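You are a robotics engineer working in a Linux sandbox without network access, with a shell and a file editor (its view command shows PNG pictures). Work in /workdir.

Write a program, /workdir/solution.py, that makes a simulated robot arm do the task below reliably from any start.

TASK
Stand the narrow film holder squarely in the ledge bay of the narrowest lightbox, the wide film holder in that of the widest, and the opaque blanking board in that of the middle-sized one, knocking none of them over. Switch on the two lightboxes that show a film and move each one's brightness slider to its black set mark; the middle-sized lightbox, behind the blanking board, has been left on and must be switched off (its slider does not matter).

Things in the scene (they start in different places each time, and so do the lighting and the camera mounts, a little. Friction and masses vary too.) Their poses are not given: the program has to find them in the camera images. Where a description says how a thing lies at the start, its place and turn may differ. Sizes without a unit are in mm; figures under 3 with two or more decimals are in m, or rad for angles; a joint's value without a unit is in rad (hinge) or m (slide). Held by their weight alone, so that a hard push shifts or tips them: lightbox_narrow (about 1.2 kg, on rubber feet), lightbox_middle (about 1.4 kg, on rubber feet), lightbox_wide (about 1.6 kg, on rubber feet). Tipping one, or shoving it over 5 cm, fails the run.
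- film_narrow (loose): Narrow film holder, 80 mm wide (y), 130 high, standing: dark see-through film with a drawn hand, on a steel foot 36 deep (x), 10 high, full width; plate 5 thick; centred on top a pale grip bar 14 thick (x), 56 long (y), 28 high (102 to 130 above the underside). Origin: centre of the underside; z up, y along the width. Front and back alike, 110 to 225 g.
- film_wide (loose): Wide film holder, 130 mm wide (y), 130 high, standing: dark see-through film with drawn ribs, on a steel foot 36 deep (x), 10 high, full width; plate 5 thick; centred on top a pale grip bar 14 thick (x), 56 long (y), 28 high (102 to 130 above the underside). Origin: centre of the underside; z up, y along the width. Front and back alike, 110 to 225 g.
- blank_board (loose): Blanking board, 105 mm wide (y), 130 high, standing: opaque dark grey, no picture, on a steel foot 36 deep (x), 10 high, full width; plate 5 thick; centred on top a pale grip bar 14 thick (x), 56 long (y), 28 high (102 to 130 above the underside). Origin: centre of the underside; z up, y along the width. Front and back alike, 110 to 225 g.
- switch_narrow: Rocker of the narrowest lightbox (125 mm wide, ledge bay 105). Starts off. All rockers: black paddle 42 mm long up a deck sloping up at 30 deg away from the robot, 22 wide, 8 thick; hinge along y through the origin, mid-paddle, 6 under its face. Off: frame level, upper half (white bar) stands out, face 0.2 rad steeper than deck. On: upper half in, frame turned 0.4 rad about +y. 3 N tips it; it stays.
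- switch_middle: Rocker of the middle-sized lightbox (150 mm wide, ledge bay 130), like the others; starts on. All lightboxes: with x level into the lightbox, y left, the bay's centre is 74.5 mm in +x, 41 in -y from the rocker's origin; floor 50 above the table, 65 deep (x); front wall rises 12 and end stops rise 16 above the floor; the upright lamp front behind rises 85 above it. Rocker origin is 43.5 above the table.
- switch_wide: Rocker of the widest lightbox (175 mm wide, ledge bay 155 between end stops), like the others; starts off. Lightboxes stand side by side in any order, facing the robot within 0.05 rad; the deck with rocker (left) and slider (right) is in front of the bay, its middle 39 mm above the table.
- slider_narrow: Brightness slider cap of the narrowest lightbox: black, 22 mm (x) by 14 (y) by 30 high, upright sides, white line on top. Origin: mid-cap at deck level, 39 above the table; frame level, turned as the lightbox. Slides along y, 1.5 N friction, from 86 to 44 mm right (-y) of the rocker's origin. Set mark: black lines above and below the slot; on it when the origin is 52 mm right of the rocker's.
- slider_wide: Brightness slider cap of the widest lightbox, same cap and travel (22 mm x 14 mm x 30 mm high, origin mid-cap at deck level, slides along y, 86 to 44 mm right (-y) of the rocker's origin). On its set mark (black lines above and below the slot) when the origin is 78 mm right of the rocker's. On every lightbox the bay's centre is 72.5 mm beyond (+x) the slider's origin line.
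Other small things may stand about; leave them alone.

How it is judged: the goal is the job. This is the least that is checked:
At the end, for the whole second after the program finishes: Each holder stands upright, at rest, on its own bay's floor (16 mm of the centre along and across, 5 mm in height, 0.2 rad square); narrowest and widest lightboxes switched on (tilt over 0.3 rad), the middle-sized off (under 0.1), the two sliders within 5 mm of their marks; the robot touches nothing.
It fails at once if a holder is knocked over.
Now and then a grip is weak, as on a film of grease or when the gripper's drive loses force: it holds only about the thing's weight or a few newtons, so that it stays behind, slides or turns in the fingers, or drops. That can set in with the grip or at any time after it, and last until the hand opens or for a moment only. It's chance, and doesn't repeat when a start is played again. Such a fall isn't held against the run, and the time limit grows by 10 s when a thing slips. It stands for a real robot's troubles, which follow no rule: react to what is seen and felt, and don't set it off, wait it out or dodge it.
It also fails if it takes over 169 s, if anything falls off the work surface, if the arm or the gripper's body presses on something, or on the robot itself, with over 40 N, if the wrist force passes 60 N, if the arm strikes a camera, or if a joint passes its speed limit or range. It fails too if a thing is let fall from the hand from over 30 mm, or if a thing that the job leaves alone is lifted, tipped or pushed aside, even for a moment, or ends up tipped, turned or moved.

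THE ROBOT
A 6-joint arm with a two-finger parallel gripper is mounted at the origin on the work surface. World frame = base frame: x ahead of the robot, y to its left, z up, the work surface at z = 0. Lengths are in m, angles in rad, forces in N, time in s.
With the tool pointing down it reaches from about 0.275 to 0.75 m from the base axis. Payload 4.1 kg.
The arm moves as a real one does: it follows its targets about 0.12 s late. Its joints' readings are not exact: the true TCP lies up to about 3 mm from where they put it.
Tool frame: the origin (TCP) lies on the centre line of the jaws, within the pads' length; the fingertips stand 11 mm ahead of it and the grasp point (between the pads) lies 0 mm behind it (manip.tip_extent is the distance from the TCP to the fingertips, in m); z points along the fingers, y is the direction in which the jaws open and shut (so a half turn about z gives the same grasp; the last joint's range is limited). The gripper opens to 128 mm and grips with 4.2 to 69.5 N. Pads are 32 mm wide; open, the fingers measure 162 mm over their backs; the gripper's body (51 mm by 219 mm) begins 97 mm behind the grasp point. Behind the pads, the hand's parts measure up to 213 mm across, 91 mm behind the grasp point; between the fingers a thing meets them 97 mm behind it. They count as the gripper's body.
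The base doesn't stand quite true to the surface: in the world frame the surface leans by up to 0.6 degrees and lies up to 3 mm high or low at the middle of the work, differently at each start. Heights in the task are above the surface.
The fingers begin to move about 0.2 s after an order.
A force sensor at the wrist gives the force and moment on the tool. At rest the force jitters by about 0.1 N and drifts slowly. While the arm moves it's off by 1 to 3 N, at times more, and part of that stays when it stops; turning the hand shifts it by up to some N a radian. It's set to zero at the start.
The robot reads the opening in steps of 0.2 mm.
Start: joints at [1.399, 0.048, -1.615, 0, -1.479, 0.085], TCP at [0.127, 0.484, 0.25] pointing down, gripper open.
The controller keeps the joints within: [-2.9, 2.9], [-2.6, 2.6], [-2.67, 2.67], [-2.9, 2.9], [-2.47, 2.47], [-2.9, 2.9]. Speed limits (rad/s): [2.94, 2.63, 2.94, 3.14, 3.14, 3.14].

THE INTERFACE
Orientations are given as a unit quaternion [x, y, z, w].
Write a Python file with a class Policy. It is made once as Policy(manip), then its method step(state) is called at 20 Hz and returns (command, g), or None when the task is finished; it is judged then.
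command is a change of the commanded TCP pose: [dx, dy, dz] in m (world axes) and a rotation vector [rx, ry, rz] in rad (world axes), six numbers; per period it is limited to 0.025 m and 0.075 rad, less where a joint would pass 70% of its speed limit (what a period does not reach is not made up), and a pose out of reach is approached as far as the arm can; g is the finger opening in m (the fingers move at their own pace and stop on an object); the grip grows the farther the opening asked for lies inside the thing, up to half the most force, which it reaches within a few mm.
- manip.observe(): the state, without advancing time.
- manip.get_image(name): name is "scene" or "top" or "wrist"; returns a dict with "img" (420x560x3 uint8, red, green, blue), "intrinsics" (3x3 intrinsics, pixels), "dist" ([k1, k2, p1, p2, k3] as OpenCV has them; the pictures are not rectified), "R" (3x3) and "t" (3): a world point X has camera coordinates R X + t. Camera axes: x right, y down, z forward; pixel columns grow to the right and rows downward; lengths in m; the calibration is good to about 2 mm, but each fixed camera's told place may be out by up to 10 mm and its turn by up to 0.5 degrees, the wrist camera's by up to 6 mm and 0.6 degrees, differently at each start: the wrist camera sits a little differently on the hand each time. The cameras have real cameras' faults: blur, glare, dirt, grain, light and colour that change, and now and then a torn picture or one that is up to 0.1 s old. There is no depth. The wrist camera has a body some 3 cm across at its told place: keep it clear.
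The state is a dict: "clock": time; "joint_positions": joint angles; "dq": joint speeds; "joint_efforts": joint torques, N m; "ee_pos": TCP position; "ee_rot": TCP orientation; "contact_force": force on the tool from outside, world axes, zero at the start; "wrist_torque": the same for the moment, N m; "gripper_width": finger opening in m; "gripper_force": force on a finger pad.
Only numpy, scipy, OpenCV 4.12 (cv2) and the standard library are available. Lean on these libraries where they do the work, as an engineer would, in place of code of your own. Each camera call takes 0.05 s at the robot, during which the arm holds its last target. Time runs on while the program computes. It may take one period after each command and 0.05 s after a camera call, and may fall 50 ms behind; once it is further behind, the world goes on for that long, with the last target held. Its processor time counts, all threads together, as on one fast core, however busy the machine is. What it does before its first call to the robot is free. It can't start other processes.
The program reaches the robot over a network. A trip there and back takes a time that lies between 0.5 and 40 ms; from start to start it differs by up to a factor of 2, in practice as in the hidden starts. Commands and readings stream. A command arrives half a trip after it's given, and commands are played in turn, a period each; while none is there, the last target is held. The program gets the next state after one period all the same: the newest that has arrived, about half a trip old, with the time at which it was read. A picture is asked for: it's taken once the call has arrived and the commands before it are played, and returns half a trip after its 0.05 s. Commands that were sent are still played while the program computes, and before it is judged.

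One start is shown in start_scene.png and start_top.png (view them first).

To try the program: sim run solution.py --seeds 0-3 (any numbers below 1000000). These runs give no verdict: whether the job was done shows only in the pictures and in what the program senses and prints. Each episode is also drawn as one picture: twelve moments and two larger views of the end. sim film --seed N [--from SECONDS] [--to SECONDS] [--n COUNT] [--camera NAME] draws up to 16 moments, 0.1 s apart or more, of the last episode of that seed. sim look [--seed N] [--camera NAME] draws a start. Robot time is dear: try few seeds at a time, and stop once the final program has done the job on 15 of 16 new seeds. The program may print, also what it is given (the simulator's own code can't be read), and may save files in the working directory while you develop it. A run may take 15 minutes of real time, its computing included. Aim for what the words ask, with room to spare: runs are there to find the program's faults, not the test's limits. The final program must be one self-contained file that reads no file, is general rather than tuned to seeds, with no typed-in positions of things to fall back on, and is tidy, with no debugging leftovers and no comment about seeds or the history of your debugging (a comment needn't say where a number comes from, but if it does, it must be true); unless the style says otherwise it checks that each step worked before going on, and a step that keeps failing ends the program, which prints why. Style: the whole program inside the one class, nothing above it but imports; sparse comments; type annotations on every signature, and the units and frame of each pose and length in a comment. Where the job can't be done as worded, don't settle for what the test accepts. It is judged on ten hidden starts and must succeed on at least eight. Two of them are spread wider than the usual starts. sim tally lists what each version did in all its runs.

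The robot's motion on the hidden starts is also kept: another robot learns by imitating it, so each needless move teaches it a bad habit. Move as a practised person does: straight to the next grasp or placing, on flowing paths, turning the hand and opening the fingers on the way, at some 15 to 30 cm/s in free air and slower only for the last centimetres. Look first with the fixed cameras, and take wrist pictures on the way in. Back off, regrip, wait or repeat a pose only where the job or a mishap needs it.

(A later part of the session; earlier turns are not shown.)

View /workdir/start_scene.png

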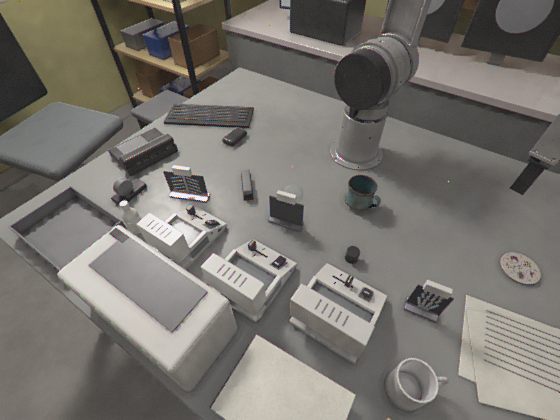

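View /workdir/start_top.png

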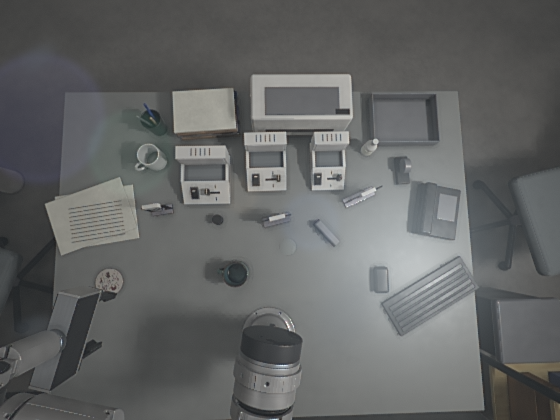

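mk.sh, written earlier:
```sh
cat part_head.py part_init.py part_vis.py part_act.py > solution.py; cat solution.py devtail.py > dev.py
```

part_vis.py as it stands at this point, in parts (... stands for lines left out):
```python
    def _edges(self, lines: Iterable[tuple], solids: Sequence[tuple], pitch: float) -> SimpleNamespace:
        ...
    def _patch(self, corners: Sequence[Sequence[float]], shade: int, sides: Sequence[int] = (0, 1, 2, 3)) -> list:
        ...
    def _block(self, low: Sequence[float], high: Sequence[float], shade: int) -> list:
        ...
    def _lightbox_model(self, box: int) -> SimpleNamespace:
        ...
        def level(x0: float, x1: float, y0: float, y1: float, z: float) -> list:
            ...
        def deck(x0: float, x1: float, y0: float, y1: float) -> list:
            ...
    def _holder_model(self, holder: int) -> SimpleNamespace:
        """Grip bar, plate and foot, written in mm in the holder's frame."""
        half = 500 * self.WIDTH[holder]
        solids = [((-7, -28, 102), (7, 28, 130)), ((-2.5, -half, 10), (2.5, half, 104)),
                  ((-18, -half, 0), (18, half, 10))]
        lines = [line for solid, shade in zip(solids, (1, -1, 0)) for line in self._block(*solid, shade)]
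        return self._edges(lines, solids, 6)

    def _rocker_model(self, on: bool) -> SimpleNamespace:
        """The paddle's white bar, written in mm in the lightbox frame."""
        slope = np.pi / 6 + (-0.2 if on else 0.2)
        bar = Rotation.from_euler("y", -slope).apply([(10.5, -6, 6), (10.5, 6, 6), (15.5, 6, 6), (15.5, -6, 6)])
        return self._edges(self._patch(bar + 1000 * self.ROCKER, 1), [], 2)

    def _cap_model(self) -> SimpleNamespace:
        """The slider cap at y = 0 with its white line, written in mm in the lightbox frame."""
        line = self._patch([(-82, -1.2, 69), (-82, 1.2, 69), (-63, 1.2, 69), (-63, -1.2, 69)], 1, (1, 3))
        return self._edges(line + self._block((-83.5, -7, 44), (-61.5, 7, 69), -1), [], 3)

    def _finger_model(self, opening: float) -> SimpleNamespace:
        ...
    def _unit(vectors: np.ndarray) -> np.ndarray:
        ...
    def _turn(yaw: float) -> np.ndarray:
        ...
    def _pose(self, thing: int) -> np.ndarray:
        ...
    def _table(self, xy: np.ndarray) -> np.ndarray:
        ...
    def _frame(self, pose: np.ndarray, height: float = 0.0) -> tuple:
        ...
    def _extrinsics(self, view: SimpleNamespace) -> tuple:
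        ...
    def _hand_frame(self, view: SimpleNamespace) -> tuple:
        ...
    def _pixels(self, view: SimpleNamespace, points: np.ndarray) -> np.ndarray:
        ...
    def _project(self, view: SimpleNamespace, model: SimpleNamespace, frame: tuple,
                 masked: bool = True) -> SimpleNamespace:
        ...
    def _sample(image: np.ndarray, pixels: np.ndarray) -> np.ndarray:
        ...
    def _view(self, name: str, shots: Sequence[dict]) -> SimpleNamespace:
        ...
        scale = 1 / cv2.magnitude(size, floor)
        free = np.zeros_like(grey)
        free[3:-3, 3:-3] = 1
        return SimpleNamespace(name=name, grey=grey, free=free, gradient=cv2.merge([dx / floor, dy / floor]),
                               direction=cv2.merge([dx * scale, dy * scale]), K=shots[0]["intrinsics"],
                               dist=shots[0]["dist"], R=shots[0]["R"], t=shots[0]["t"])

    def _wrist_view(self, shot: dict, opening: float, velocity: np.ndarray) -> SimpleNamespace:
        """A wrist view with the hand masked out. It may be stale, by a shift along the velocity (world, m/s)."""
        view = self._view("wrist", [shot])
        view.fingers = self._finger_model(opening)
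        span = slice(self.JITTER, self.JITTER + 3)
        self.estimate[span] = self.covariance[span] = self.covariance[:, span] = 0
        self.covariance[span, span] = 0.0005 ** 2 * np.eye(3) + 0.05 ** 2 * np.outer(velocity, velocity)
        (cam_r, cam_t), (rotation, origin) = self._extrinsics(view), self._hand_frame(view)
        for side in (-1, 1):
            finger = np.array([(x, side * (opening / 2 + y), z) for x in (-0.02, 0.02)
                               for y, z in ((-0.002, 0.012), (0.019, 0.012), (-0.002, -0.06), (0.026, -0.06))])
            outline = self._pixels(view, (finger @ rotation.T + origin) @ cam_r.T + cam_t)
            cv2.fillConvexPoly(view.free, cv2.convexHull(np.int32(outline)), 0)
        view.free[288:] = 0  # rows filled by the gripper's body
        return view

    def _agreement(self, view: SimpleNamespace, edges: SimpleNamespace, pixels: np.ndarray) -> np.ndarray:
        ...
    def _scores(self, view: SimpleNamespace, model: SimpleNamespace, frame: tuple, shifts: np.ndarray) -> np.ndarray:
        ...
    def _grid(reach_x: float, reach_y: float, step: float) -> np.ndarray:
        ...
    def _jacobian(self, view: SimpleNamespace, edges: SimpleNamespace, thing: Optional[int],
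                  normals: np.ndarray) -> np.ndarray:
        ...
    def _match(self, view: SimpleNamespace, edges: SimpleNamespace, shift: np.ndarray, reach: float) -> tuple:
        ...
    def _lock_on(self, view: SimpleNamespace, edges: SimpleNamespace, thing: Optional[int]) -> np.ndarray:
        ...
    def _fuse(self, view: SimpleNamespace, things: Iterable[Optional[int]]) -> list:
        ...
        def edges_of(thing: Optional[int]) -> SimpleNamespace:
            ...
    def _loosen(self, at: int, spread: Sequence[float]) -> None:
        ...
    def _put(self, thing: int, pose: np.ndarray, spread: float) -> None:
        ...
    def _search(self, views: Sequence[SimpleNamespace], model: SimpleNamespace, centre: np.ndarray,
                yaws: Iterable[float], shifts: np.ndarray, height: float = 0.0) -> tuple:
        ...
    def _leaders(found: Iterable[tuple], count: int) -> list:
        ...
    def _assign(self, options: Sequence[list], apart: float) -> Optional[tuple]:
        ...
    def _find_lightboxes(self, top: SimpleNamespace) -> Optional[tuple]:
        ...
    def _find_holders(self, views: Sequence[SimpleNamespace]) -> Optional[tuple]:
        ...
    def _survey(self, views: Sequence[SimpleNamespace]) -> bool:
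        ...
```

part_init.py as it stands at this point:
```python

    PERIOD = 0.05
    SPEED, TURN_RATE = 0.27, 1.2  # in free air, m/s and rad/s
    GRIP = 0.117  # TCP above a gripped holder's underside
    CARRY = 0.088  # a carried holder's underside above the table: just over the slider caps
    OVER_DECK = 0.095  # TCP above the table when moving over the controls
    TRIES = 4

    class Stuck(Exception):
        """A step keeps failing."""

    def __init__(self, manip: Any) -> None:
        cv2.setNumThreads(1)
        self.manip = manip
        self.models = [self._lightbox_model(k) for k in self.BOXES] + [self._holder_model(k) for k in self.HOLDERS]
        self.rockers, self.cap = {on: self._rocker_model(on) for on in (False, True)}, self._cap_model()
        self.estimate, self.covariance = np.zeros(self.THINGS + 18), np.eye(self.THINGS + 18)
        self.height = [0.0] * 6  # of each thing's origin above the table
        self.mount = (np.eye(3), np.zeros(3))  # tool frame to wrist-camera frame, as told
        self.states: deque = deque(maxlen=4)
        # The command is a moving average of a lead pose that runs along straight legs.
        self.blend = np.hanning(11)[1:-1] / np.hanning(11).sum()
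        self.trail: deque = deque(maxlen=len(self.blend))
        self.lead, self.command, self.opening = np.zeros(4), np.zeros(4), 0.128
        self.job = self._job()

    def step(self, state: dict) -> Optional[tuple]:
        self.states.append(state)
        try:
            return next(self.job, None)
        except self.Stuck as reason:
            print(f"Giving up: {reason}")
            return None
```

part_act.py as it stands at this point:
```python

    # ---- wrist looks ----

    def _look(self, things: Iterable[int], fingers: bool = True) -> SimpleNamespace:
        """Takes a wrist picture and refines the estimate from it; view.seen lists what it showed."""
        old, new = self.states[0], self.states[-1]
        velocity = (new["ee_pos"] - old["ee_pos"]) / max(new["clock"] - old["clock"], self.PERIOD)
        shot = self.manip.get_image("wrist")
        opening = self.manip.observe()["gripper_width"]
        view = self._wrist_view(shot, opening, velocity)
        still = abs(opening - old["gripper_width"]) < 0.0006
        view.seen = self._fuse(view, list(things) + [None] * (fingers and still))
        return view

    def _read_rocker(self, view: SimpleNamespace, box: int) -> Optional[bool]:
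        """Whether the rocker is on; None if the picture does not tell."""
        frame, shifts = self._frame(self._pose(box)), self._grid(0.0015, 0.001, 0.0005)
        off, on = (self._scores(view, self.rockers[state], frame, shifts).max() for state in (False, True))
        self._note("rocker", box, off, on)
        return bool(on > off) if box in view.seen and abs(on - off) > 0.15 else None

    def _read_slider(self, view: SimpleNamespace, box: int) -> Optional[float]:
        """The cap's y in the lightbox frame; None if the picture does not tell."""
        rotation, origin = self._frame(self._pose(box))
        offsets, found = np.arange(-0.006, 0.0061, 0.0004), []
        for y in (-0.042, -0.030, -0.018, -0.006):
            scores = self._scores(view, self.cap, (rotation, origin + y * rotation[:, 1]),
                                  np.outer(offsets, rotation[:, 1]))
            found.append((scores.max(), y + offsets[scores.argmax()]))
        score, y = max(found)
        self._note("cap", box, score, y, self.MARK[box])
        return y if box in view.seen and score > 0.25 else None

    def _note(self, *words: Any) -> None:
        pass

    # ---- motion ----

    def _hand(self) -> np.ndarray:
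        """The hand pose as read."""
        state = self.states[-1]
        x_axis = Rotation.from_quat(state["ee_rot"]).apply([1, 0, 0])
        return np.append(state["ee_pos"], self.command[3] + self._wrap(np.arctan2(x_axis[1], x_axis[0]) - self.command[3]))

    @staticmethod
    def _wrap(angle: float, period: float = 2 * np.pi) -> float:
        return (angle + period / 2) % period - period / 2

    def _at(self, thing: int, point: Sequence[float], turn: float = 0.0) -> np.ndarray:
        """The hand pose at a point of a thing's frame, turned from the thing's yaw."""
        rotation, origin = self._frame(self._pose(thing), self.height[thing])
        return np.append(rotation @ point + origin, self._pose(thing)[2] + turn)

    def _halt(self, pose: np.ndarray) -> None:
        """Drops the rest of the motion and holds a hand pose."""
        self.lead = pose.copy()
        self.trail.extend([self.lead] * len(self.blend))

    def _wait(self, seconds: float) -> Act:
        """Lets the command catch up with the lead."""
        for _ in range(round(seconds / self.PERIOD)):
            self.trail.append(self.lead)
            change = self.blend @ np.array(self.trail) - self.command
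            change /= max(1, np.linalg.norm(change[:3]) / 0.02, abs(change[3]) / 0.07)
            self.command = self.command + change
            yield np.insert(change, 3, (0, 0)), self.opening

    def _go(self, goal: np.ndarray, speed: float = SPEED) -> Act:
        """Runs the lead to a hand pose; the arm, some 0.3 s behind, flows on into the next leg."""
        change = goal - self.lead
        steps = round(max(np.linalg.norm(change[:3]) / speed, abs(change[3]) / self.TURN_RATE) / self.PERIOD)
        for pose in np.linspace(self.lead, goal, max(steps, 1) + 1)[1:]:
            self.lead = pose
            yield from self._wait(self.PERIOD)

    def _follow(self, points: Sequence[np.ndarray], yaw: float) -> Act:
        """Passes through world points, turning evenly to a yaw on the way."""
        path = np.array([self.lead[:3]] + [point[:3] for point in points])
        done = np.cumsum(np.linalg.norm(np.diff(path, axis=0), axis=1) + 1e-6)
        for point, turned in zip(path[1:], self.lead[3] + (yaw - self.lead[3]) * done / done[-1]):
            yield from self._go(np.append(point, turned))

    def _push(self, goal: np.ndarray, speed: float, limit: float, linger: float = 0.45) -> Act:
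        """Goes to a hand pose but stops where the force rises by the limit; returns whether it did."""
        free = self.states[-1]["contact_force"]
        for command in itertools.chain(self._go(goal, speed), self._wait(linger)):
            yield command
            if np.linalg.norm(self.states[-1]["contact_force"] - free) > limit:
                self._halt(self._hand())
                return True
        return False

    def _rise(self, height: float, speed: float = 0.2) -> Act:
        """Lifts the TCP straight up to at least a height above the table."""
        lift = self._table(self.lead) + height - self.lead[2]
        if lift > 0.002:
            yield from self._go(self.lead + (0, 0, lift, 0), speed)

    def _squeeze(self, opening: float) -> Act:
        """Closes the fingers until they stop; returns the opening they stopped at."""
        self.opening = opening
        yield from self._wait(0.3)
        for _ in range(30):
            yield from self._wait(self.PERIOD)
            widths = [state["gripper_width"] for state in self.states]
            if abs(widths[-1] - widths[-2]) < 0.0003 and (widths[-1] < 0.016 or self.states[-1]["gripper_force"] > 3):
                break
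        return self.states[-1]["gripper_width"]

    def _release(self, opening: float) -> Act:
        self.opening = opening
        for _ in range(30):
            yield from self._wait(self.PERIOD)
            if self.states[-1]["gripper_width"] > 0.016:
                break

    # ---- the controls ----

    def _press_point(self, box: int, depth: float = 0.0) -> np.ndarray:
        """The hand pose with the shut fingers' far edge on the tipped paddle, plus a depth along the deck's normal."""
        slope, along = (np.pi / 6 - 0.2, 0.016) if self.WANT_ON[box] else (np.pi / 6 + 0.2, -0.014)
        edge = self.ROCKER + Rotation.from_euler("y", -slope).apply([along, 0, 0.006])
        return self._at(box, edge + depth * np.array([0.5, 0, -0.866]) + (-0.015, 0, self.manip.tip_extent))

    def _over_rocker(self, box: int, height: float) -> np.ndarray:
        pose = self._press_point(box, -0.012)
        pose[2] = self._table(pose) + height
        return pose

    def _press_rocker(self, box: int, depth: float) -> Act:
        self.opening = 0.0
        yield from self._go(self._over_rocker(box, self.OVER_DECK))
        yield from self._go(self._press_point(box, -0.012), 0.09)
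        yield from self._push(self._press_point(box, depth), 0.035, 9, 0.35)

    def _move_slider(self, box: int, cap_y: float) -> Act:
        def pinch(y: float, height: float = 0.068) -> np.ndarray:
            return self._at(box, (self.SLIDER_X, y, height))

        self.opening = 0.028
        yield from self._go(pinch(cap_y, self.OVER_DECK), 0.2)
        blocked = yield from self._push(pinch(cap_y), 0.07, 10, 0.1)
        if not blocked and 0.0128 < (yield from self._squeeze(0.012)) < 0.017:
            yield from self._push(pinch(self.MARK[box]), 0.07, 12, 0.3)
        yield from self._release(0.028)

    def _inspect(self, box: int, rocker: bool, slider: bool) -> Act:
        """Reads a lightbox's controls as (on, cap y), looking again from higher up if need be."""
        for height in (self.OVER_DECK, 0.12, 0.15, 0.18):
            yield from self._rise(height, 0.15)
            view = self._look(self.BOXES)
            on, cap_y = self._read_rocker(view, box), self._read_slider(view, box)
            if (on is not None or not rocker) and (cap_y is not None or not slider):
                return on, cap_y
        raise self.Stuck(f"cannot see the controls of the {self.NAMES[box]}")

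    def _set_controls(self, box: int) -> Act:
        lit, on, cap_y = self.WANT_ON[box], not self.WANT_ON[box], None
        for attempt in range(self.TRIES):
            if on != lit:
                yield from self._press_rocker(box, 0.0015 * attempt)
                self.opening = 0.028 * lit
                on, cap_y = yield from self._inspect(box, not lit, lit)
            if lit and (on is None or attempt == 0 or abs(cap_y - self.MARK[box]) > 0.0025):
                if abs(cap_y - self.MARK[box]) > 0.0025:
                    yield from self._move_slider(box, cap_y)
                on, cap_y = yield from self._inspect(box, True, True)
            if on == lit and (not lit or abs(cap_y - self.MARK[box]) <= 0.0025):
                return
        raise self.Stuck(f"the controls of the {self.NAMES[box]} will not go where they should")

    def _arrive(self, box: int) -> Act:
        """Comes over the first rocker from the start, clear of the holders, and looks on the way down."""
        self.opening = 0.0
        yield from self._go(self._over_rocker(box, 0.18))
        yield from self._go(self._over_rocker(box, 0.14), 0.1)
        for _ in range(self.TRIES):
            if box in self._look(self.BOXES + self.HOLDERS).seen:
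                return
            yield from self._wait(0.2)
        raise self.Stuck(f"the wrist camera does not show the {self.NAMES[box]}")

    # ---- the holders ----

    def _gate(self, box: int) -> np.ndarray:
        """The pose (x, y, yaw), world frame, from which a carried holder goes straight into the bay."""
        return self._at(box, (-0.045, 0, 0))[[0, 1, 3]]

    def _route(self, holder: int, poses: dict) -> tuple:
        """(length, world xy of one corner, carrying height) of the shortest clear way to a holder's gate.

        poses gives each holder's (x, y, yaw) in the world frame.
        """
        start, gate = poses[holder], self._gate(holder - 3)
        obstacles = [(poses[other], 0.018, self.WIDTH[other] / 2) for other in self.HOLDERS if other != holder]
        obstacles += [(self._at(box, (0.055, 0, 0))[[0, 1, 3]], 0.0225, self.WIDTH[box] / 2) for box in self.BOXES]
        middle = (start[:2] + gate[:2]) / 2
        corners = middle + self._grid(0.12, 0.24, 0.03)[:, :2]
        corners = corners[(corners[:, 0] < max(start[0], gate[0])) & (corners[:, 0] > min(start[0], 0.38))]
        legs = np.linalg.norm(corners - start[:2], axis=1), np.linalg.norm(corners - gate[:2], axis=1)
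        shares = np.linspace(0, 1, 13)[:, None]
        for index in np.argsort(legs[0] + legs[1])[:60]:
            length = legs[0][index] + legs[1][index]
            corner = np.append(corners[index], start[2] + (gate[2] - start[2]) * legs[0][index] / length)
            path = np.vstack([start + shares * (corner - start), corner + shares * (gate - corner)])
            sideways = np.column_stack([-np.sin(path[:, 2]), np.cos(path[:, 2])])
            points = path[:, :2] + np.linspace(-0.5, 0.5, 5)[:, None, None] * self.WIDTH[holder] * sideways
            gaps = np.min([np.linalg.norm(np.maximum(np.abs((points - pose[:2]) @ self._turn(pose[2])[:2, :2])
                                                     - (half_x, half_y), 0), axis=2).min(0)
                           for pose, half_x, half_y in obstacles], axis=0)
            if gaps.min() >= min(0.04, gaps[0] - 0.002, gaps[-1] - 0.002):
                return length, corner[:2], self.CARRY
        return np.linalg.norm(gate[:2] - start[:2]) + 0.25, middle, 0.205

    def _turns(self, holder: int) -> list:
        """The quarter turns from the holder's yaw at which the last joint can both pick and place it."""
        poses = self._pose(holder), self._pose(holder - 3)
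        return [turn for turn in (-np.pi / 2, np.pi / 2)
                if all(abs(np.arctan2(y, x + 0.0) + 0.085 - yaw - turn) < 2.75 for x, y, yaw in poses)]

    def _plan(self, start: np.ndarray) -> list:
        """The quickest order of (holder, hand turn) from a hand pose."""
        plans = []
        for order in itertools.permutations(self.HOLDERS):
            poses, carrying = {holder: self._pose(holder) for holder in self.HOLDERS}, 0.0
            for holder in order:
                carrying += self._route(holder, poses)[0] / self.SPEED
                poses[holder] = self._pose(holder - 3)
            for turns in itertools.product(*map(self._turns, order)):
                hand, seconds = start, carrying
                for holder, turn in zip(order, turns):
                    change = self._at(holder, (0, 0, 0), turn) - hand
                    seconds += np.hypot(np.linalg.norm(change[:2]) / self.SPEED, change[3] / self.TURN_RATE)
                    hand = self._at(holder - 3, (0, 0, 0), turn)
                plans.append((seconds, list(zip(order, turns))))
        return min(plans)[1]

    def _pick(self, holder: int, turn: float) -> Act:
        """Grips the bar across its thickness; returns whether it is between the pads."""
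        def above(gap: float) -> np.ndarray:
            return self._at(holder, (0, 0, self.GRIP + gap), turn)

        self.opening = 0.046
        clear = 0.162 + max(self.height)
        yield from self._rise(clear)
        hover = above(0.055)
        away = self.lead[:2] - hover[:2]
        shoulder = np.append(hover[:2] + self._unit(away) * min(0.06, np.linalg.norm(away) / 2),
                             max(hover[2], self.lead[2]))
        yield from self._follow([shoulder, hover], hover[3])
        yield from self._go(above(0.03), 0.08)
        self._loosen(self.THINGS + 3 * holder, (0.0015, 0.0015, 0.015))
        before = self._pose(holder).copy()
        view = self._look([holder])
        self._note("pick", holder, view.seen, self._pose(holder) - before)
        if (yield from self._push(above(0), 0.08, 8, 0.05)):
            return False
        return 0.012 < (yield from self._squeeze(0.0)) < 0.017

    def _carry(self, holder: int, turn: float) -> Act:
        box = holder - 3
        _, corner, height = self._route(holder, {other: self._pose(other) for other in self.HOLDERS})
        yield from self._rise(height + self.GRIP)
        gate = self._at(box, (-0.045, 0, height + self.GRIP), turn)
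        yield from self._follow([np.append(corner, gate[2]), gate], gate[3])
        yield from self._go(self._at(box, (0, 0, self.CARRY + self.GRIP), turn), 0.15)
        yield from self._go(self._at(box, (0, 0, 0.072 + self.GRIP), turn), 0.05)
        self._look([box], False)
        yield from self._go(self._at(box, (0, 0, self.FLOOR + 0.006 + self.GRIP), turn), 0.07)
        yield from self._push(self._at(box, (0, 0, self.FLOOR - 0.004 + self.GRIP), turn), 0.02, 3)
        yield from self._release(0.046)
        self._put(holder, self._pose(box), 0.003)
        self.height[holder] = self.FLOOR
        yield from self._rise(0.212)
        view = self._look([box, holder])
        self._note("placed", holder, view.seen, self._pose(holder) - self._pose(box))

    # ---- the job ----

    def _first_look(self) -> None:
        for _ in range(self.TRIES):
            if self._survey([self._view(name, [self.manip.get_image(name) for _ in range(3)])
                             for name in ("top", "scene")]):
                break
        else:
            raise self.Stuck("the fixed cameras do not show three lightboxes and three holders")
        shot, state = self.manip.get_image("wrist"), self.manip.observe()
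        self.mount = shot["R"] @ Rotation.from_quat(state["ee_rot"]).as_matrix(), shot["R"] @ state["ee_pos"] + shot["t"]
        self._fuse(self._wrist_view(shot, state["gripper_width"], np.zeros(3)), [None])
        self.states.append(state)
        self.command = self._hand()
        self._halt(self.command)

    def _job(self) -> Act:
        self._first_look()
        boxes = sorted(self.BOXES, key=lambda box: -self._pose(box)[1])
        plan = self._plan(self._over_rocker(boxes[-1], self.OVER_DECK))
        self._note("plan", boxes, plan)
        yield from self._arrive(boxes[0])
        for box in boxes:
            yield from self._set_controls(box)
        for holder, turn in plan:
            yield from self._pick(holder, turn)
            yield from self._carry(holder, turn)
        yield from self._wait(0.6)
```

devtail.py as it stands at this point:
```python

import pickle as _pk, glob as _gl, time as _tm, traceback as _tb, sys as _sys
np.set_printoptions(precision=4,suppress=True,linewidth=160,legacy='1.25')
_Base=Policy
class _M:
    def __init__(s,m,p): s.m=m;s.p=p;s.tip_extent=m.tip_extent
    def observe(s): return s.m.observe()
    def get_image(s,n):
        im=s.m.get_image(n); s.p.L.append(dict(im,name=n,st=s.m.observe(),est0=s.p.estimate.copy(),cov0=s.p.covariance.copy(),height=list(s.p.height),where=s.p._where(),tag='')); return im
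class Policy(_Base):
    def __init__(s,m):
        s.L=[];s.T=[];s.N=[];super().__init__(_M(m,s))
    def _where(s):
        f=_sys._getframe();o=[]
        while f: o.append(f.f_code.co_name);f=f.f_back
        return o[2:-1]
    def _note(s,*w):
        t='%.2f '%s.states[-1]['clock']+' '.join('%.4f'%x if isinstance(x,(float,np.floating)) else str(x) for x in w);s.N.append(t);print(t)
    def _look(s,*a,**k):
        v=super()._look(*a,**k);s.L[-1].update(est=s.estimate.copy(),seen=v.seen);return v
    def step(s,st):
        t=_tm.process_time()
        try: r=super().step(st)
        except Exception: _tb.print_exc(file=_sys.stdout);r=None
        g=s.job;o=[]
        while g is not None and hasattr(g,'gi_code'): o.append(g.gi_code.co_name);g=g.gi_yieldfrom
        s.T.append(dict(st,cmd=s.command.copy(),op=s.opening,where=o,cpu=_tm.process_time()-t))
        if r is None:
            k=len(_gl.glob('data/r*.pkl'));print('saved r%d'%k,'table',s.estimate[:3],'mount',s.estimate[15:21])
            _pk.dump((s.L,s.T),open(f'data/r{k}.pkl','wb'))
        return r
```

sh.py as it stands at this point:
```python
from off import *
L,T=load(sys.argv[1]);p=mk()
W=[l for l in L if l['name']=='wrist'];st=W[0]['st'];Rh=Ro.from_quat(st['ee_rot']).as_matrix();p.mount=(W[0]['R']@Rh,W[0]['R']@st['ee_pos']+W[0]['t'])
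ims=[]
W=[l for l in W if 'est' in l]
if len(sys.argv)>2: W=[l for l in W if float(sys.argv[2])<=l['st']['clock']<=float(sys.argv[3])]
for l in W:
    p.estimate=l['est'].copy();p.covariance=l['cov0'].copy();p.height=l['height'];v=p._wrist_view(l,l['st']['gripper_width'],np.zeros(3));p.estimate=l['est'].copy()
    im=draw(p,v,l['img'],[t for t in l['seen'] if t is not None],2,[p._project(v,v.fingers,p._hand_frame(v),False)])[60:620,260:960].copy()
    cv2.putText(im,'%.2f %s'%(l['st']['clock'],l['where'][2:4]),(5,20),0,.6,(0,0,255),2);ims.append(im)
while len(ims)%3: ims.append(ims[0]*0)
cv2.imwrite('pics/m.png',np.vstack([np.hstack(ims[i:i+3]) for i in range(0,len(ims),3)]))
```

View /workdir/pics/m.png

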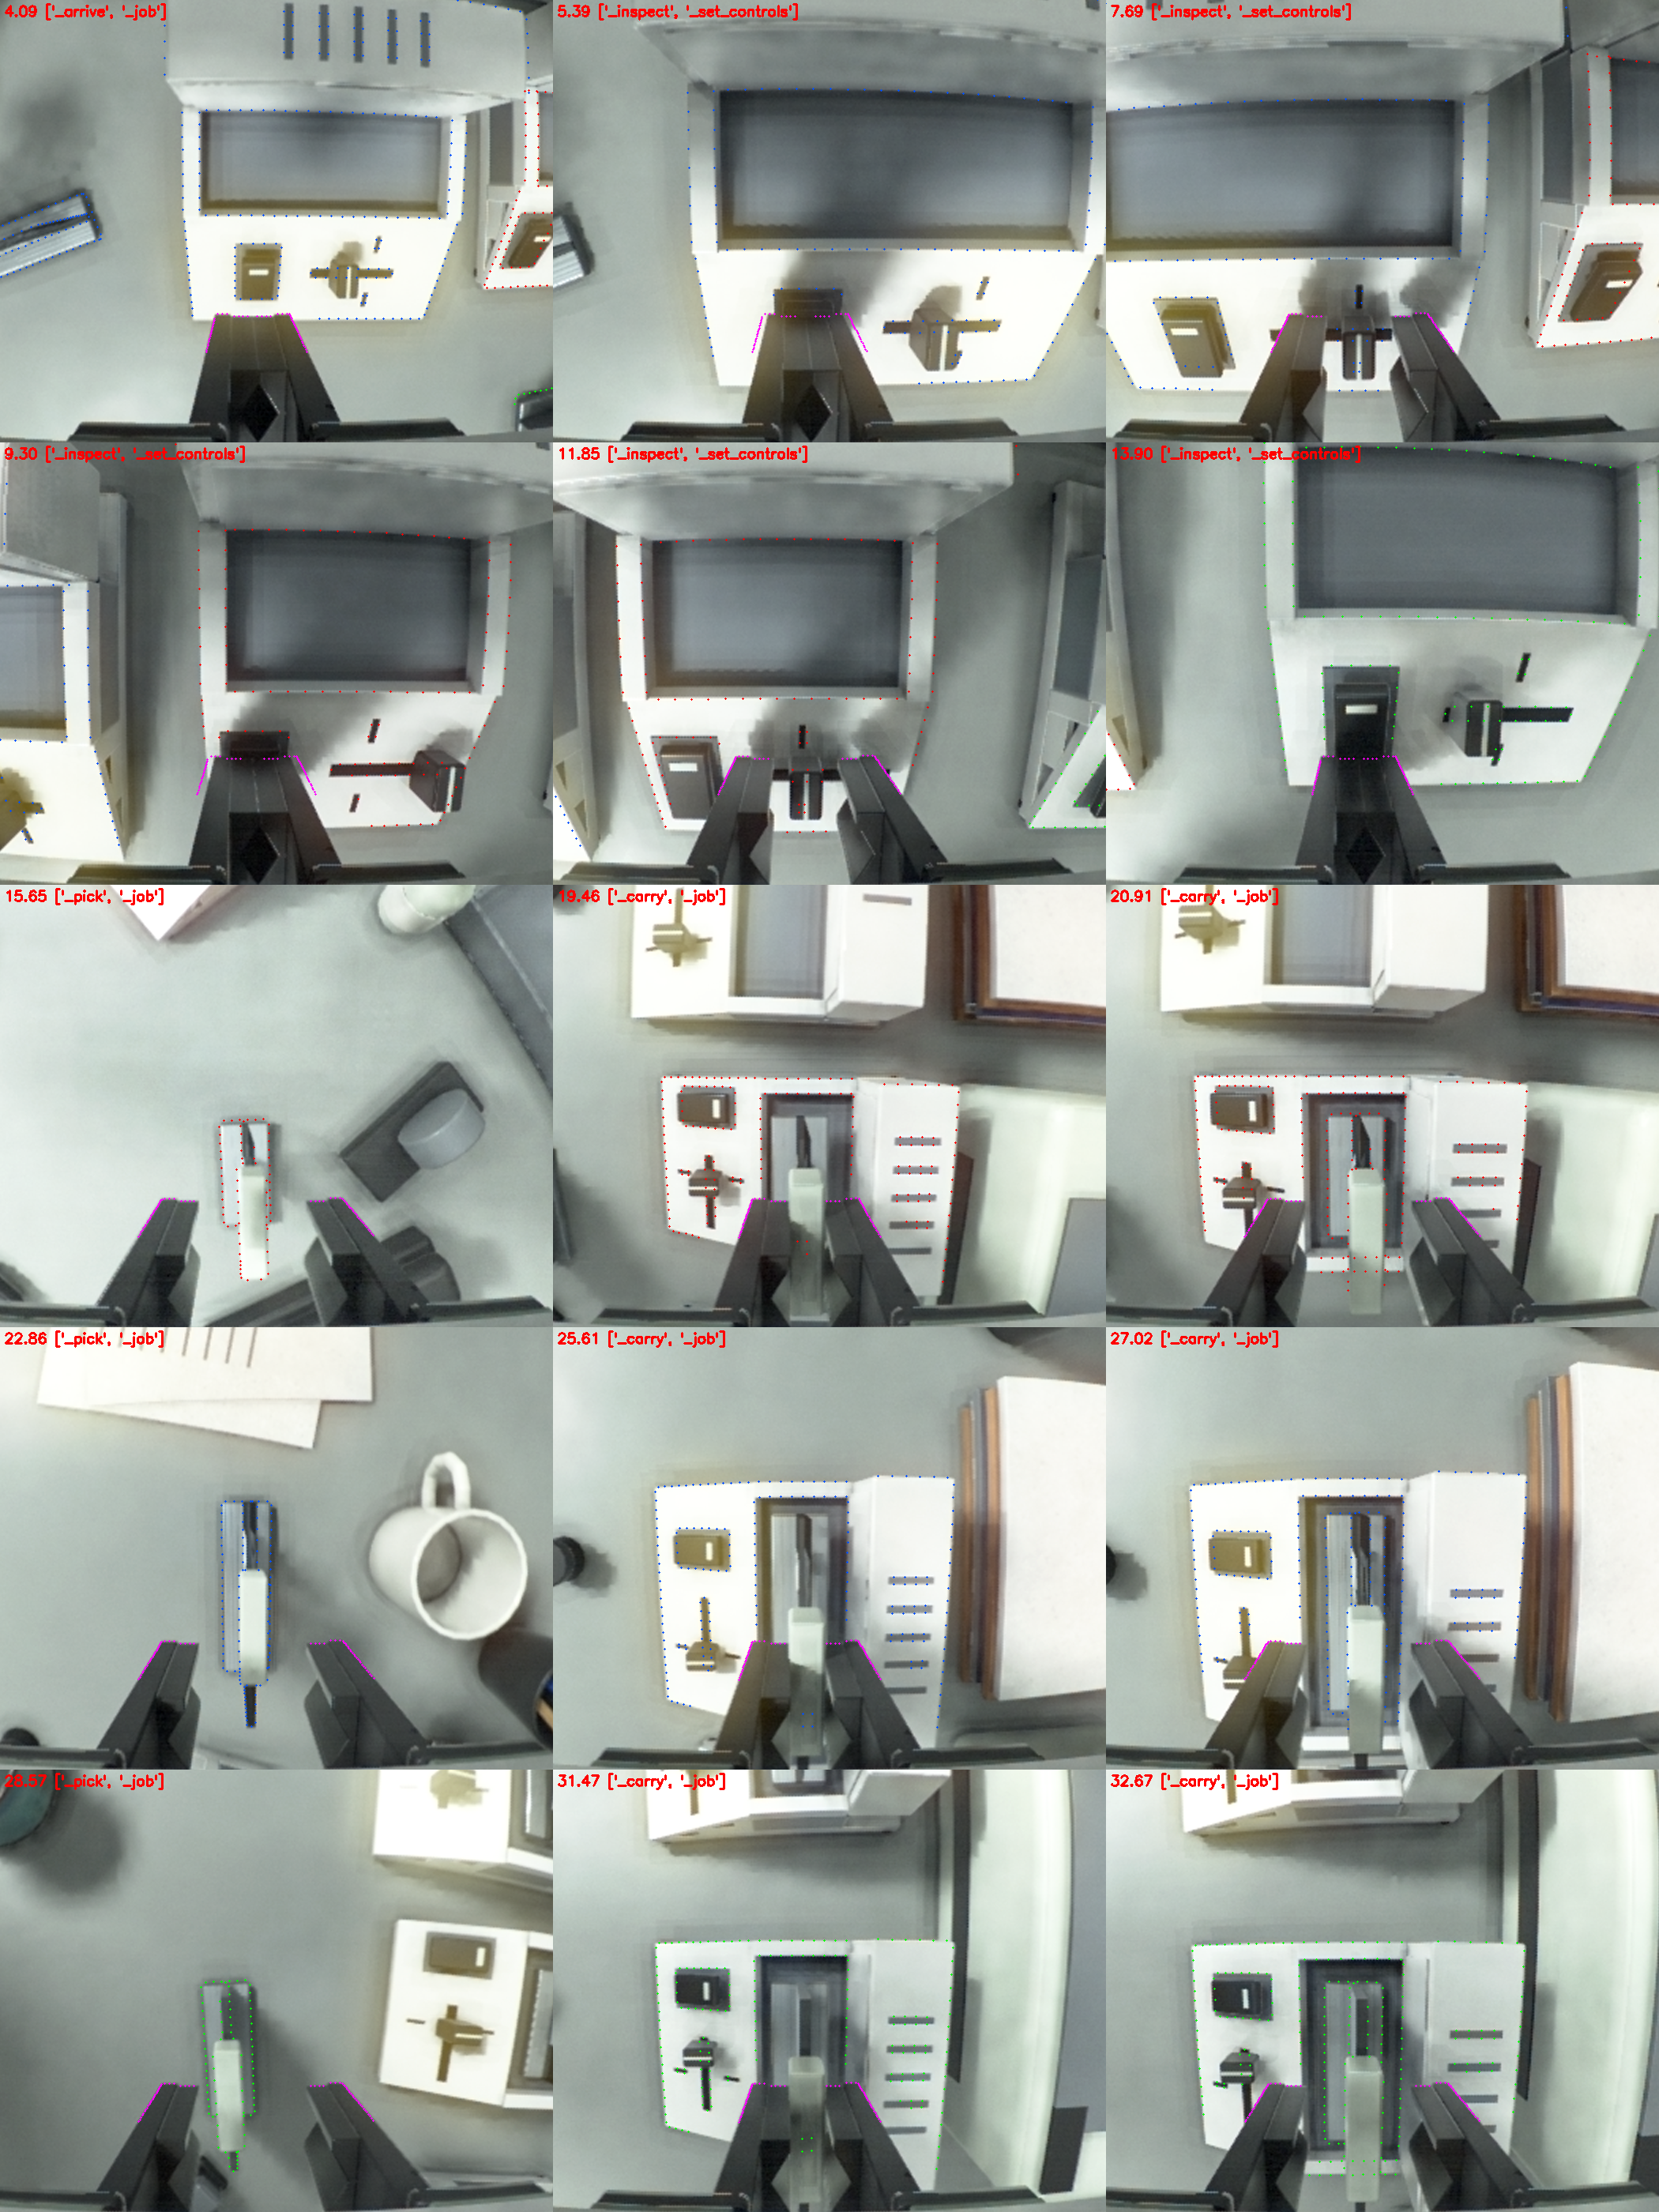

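```bash
cd /workdir; python3 - <<'E'
s=open('part_vis.py').read()
s=s.replace('''    def _wrist_view(self, shot: dict, opening: float, velocity''','''    def _wrist_view(self, shot: dict, openings: Sequence[float], velocity''')
s=s.replace("self._finger_model(opening)\n","self._finger_model(openings[-1])\n")
s=s.replace('''side * (opening / 2 + y), z) for x in (-0.02, 0.02)
                               for y, z in ((-0.002, 0.012), (0.019, 0.012), (-0.002, -0.06), (0.026, -0.06))])''','''side * (opening / 2 + y), z) for x in (-0.018, 0.018) for opening in openings
                               for y, z in ((-0.001, 0.012), (0.019, 0.012), (-0.001, -0.02), (0.026, -0.06))])''')
s=s.replace("        view.free[288:] = 0  # rows filled by the gripper's body\n","        view.free[306:] = view.free[288:, :270] = view.free[288:, 330:] = 0  # px filled by the gripper's body\n")
s=s.replace('''    def _rocker_model(self, on: bool) -> SimpleNamespace:
        """The paddle's white bar, written in mm in the lightbox frame."""
        slope = np.pi / 6 + (-0.2 if on else 0.2)
        bar = Rotation.from_euler("y", -slope).apply([(10.5, -6, 6), (10.5, 6, 6), (15.5, 6, 6), (15.5, -6, 6)])
        return self._edges(self._patch(bar + 1000 * self.ROCKER, 1), [], 2)
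''','''    def _paddle(self, tilt: float, points: Sequence) -> np.ndarray:
        """Points given as (up the paddle, left, out of its face) from the hinge, in the lightbox frame."""
        return self.ROCKER + Rotation.from_euler("y", tilt - 0.2 - np.pi / 6).apply(points)

    def _rocker_model(self, tilt: float) -> SimpleNamespace:
        """The paddle's white bar, written in mm in the lightbox frame."""
        bar = np.array([(10.5, -6, 6), (10.5, 6, 6), (15.5, 6, 6), (15.5, -6, 6)])
        return self._edges(self._patch(1000 * self._paddle(tilt, bar / 1000), 1, (0, 2)), [], 2)
''')
open('part_vis.py','w').write(s)
s=open('part_init.py').read()
s=s.replace("        self.rockers, self.cap = {on: self._rocker_model(on) for on in (False, True)}, self._cap_model()","        self.rockers = {tilt: self._rocker_model(tilt) for tilt in np.linspace(-0.1, 0.5, 19)}\n        self.cap = self._cap_model()")
open('part_init.py','w').write(s)
s=open('part_act.py').read()
s=s.replace("self._wrist_view(shot, opening, velocity)","self._wrist_view(shot, (new[\"gripper_width\"], opening), velocity)")
s=s.replace('self._wrist_view(shot, state["gripper_width"], np','self._wrist_view(shot, [state["gripper_width"]], np')
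a=s.index('        frame, shifts = self._frame(self._pose(box)), self._grid(0.0015');b=s.index('    def _read_slider')
s=s[:a]+'''        frame = self._frame(self._pose(box))
        score, tilt = max((self._scores(view, model, frame, np.zeros((1, 3)))[0], tilt)
                          for tilt, model in self.rockers.items())
        self._note("rocker", box, score, tilt)
        return bool(tilt > 0.2) if box in view.seen and score > 0.4 else None

'''+s[b:]
a=s.index('        """The hand pose with the shut');b=s.index('    def _over_rocker')
s=s[:a]+'''        """The hand pose with the shut fingers' far edge on the tipped paddle, plus a depth along the stroke."""
        tilt, along = (0.4, 0.016) if self.WANT_ON[box] else (0.0, -0.015)
        start, end = (self._paddle(angle, [along, 0, 0.006]) for angle in (0.4 - tilt, tilt))
        stroke = self._unit(self._unit(end - start) + (0, 0, -0.5))
        return self._at(box, end + depth * stroke + (-0.015, 0, self.manip.tip_extent))

'''+s[b:]
s=s.replace("self._squeeze(0.012)","self._squeeze(0.0134)")
s=s.replace('''    def _note(''','''    def _read_grip(self, view: SimpleNamespace, holder: int) -> tuple:
        """(score, x and z of the holder's origin in the tool frame, its swing about the jaws' axis)."""
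        rotation, origin = self._hand_frame(view)
        upright = np.array([[0, 1, 0], [1, 0, 0], [0, 0, -1]])  # holder frame to tool frame
        slips = np.array([(x, 0, z) for x in np.arange(-0.004, 0.0041, 0.001) for z in np.arange(-0.004, 0.0041, 0.002)])
        found = []
        for swing, drop in itertools.product(np.arange(-0.24, 0.25, 0.03), (0, 0.01, 0.02)):
            turn = Rotation.from_euler("y", swing).as_matrix()
            foot = turn @ (0, 0, self.GRIP + drop)
            scores = self._scores(view, self.held[holder], (rotation @ turn @ upright, rotation @ foot + origin),
                                  slips @ rotation.T) - 0.2 * abs(swing) - 3 * drop
            found.append((scores.max(), *(foot + slips[scores.argmax()])[[0, 2]], swing))
        self._note("grip", holder, *max(found))
        return max(found)

    def _note(''').replace("self.held[holder]","self.models[holder]")
s=s.replace("        self._look([box], False)\n","        self._read_grip(self._look([box], False), holder)\n")
s=s.replace("self.FLOOR + 0.006 + self.GRIP","self.FLOOR + 0.004 + self.GRIP").replace("turn), 0.02, 3)","turn), 0.012, 4)")
s=s.replace('''        yield from self._release(0.046)
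''','''        self._note("touch", self._hand()[2] - self._at(box, (0, 0, self.FLOOR + self.GRIP))[2], self.states[-1]["gripper_width"])
        yield from self._release(0.046)
''')
open('part_act.py','w').write(s)
s=open('sh.py').read()
s=s.replace("l['st']['gripper_width'],np","[l['st']['gripper_width']],np")
open('sh.py','w').write(s)
s=open('devtail.py').read()
s=s.replace("        g=s.job;o=[]","""        if s.opening==0 and '_carry' in (s.T[-1]['where'] if s.T else []) and (st['gripper_force']<30 or abs(st['gripper_width']-.014)>.001) and st['clock']>getattr(s,'tw',0)+2: s.tw=st['clock'];s._note('WEAK',st['gripper_force'],st['gripper_width'])
        g=s.job;o=[]""")
open('devtail.py','w').write(s)
E
sh mk.sh; for s in 0 2 3 4; do sim run dev.py --seeds $s; done
```

```text
seed 0: stopped at 15.94 s: the force at the wrist passed 60 N (15.94 s, 1.07 s of it while the program computed)
  peaks (forces smoothed over 0.04 s; joint_speed as a share of its limit): {'wrist_N': 61.89, 'joint_speed': 0.19}
  printed:
    1.43 plan [2, 1, 0] [(5, 1.5707963267948966), (3, 1.5707963267948966), (4, 1.5707963267948966)]
    4.83 rocker 2 0.0000 0.5000
    4.83 cap 2 0.6578 -0.0064 -0.0370
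    7.29 rocker 2 0.9785 0.4000
    7.29 cap 2 0.4699 -0.0368 -0.0370
    9.14 rocker 1 0.9916 0.0667
    9.14 cap 1 0.3773 -0.0180 -0.0240
    10.94 rocker 0 0.0000 0.5000
    10.94 cap 0 0.6236 -0.0308 -0.0110
    13.35 rocker 0 0.9749 0.4000
    13.35 cap 0 0.4848 -0.0040 -0.0110
    15.25 rocker 0 0.9924 0.4333
    15.25 cap 0 0.5323 -0.0244 -0.0110
seed 0 drawn, picture: /workdir/pics/film_18_0.png
1 run
seed 2: stopped at 14.52 s: the force at the wrist passed 60 N (14.52 s, 1.19 s of it while the program computed)
  peaks (forces smoothed over 0.04 s; joint_speed as a share of its limit): {'wrist_N': 66.33, 'joint_speed': 0.19}
  printed:
    1.50 plan [0, 1, 2] [(3, -1.5707963267948966), (4, -1.5707963267948966), (5, -1.5707963267948966)]
    4.91 rocker 0 0.0000 0.5000
    4.91 cap 0 0.7109 -0.0348 -0.0110
    7.41 rocker 0 0.9799 0.3333
    7.41 cap 0 0.7767 -0.0120 -0.0110
    9.46 rocker 1 0.9877 0.1333
    9.46 cap 1 0.8248 -0.0396 -0.0240
    11.43 rocker 2 0.0000 0.5000
    11.43 cap 2 0.7726 -0.0156 -0.0370
    13.78 rocker 2 0.9864 0.3333
    13.78 cap 2 0.7758 -0.0156 -0.0370
seed 2 drawn, picture: /workdir/pics/film_19_2.png
1 run
seed 3: ran (32.78 s, 0.74 s of it while the program computed)
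  peaks (forces smoothed over 0.04 s; joint_speed as a share of its limit): {'wrist_N': 13.51, 'joint_speed': 0.27}
  printed:
    1.11 plan [2, 0, 1] [(4, -1.5707963267948966), (5, -1.5707963267948966), (3, -1.5707963267948966)]
    4.51 rocker 2 0.0000 0.5000
    4.51 cap 2 0.7842 -0.0164 -0.0370
    6.86 rocker 2 0.9792 0.2333
    6.86 cap 2 0.8252 -0.0372 -0.0370
    8.41 rocker 0 0.0000 0.5000
    8.41 cap 0 0.7822 -0.0336 -0.0110
    10.81 rocker 0 0.9793 0.3667
    10.81 cap 0 0.7522 -0.0120 -0.0110
    13.12 rocker 1 0.9949 0.1333
    13.12 cap 1 0.7379 -0.0144 -0.0240
    14.87 pick 4 [4, None] [0.0011 0.0001 0.0233]
    17.87 grip 4 0.4906 0.0130 0.1202 0.1200
    18.82 touch 0.0012 0.0139
    19.27 placed 4 [1, 4] [ 0.     -0.0013  0.0041]
    20.93 pick 5 [5, None] [ 0.0006 -0.0018 -0.0021]
    23.73 grip 5 0.5663 -0.0035 0.1129 -0.0300
    24.48 touch 0.0025 0.0139
    24.93 placed 5 [2, 5] [-0.0021  0.0013  0.0019]
    26.07 pick 3 [3, None] [ 0.0005 -0.0001  0.0054]
    29.58 grip 3 0.5519 -0.0010 0.1190 0.0000
    30.38 touch 0.0019 0.0139
    30.83 placed 3 [0, 3] [-0.0013  0.0007  0.0156]
    saved r1 table [-0.0017 -0.0012  0.0025] mount [ 0.0019 -0.0012 -0.003  -0.0021 -0.0026  0.0007]
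seed 3 drawn, picture: /workdir/pics/film_20_3.png
1 run
seed 4: ran (34.18 s, 0.99 s of it while the program computed)
  peaks (forces smoothed over 0.04 s; joint_speed as a share of its limit): {'wrist_N': 12.19, 'joint_speed': 0.48}
  printed:
    1.35 plan [0, 1, 2] [(5, -1.5707963267948966), (4, -1.5707963267948966), (3, -1.5707963267948966)]
    4.81 rocker 0 0.0000 0.5000
    4.81 cap 0 0.7703 -0.0312 -0.0110
    7.21 rocker 0 0.9868 0.4000
    7.21 cap 0 0.8657 -0.0120 -0.0110
    9.56 rocker 1 0.9913 0.0667
    9.56 cap 1 0.7408 -0.0348 -0.0240
    11.51 rocker 2 0.0000 0.5000
    11.51 cap 2 0.7511 -0.0112 -0.0370
    13.86 rocker 2 0.9853 0.3667
    13.86 cap 2 0.8755 -0.0388 -0.0370
    15.82 pick 5 [5, None] [-0.     -0.0002 -0.0032]
    19.02 grip 5 0.5235 0.0105 0.1205 0.0900
    19.77 touch 0.0019 0.0139
    20.22 placed 5 [2, 5] [-0.0006 -0.0016  0.0204]
    21.32 pick 4 [4, None] [0.0001 0.0006 0.0073]
    24.72 grip 4 0.3142 -0.0238 0.1096 -0.2400
    25.68 touch 0.0006 0.0139
    26.12 placed 4 [1, 4] [ 0.0002 -0.0013  0.0134]
    28.23 pick 3 [3, None] [ 0.0006 -0.0004  0.0038]
    30.88 grip 3 0.5210 -0.0020 0.1290 0.0000
    31.77 touch 0.0009 0.0139
    32.23 placed 3 [0, 3] [-0.     -0.001   0.0153]
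    saved r2 table [ 0.0028 -0.0161 -0.0014] mount [ 0.0011 -0.0042  0.0038 -0.0043  0.0005 -0.0055]
seed 4 drawn, picture: /workdir/pics/film_21_4.png
1 run
```

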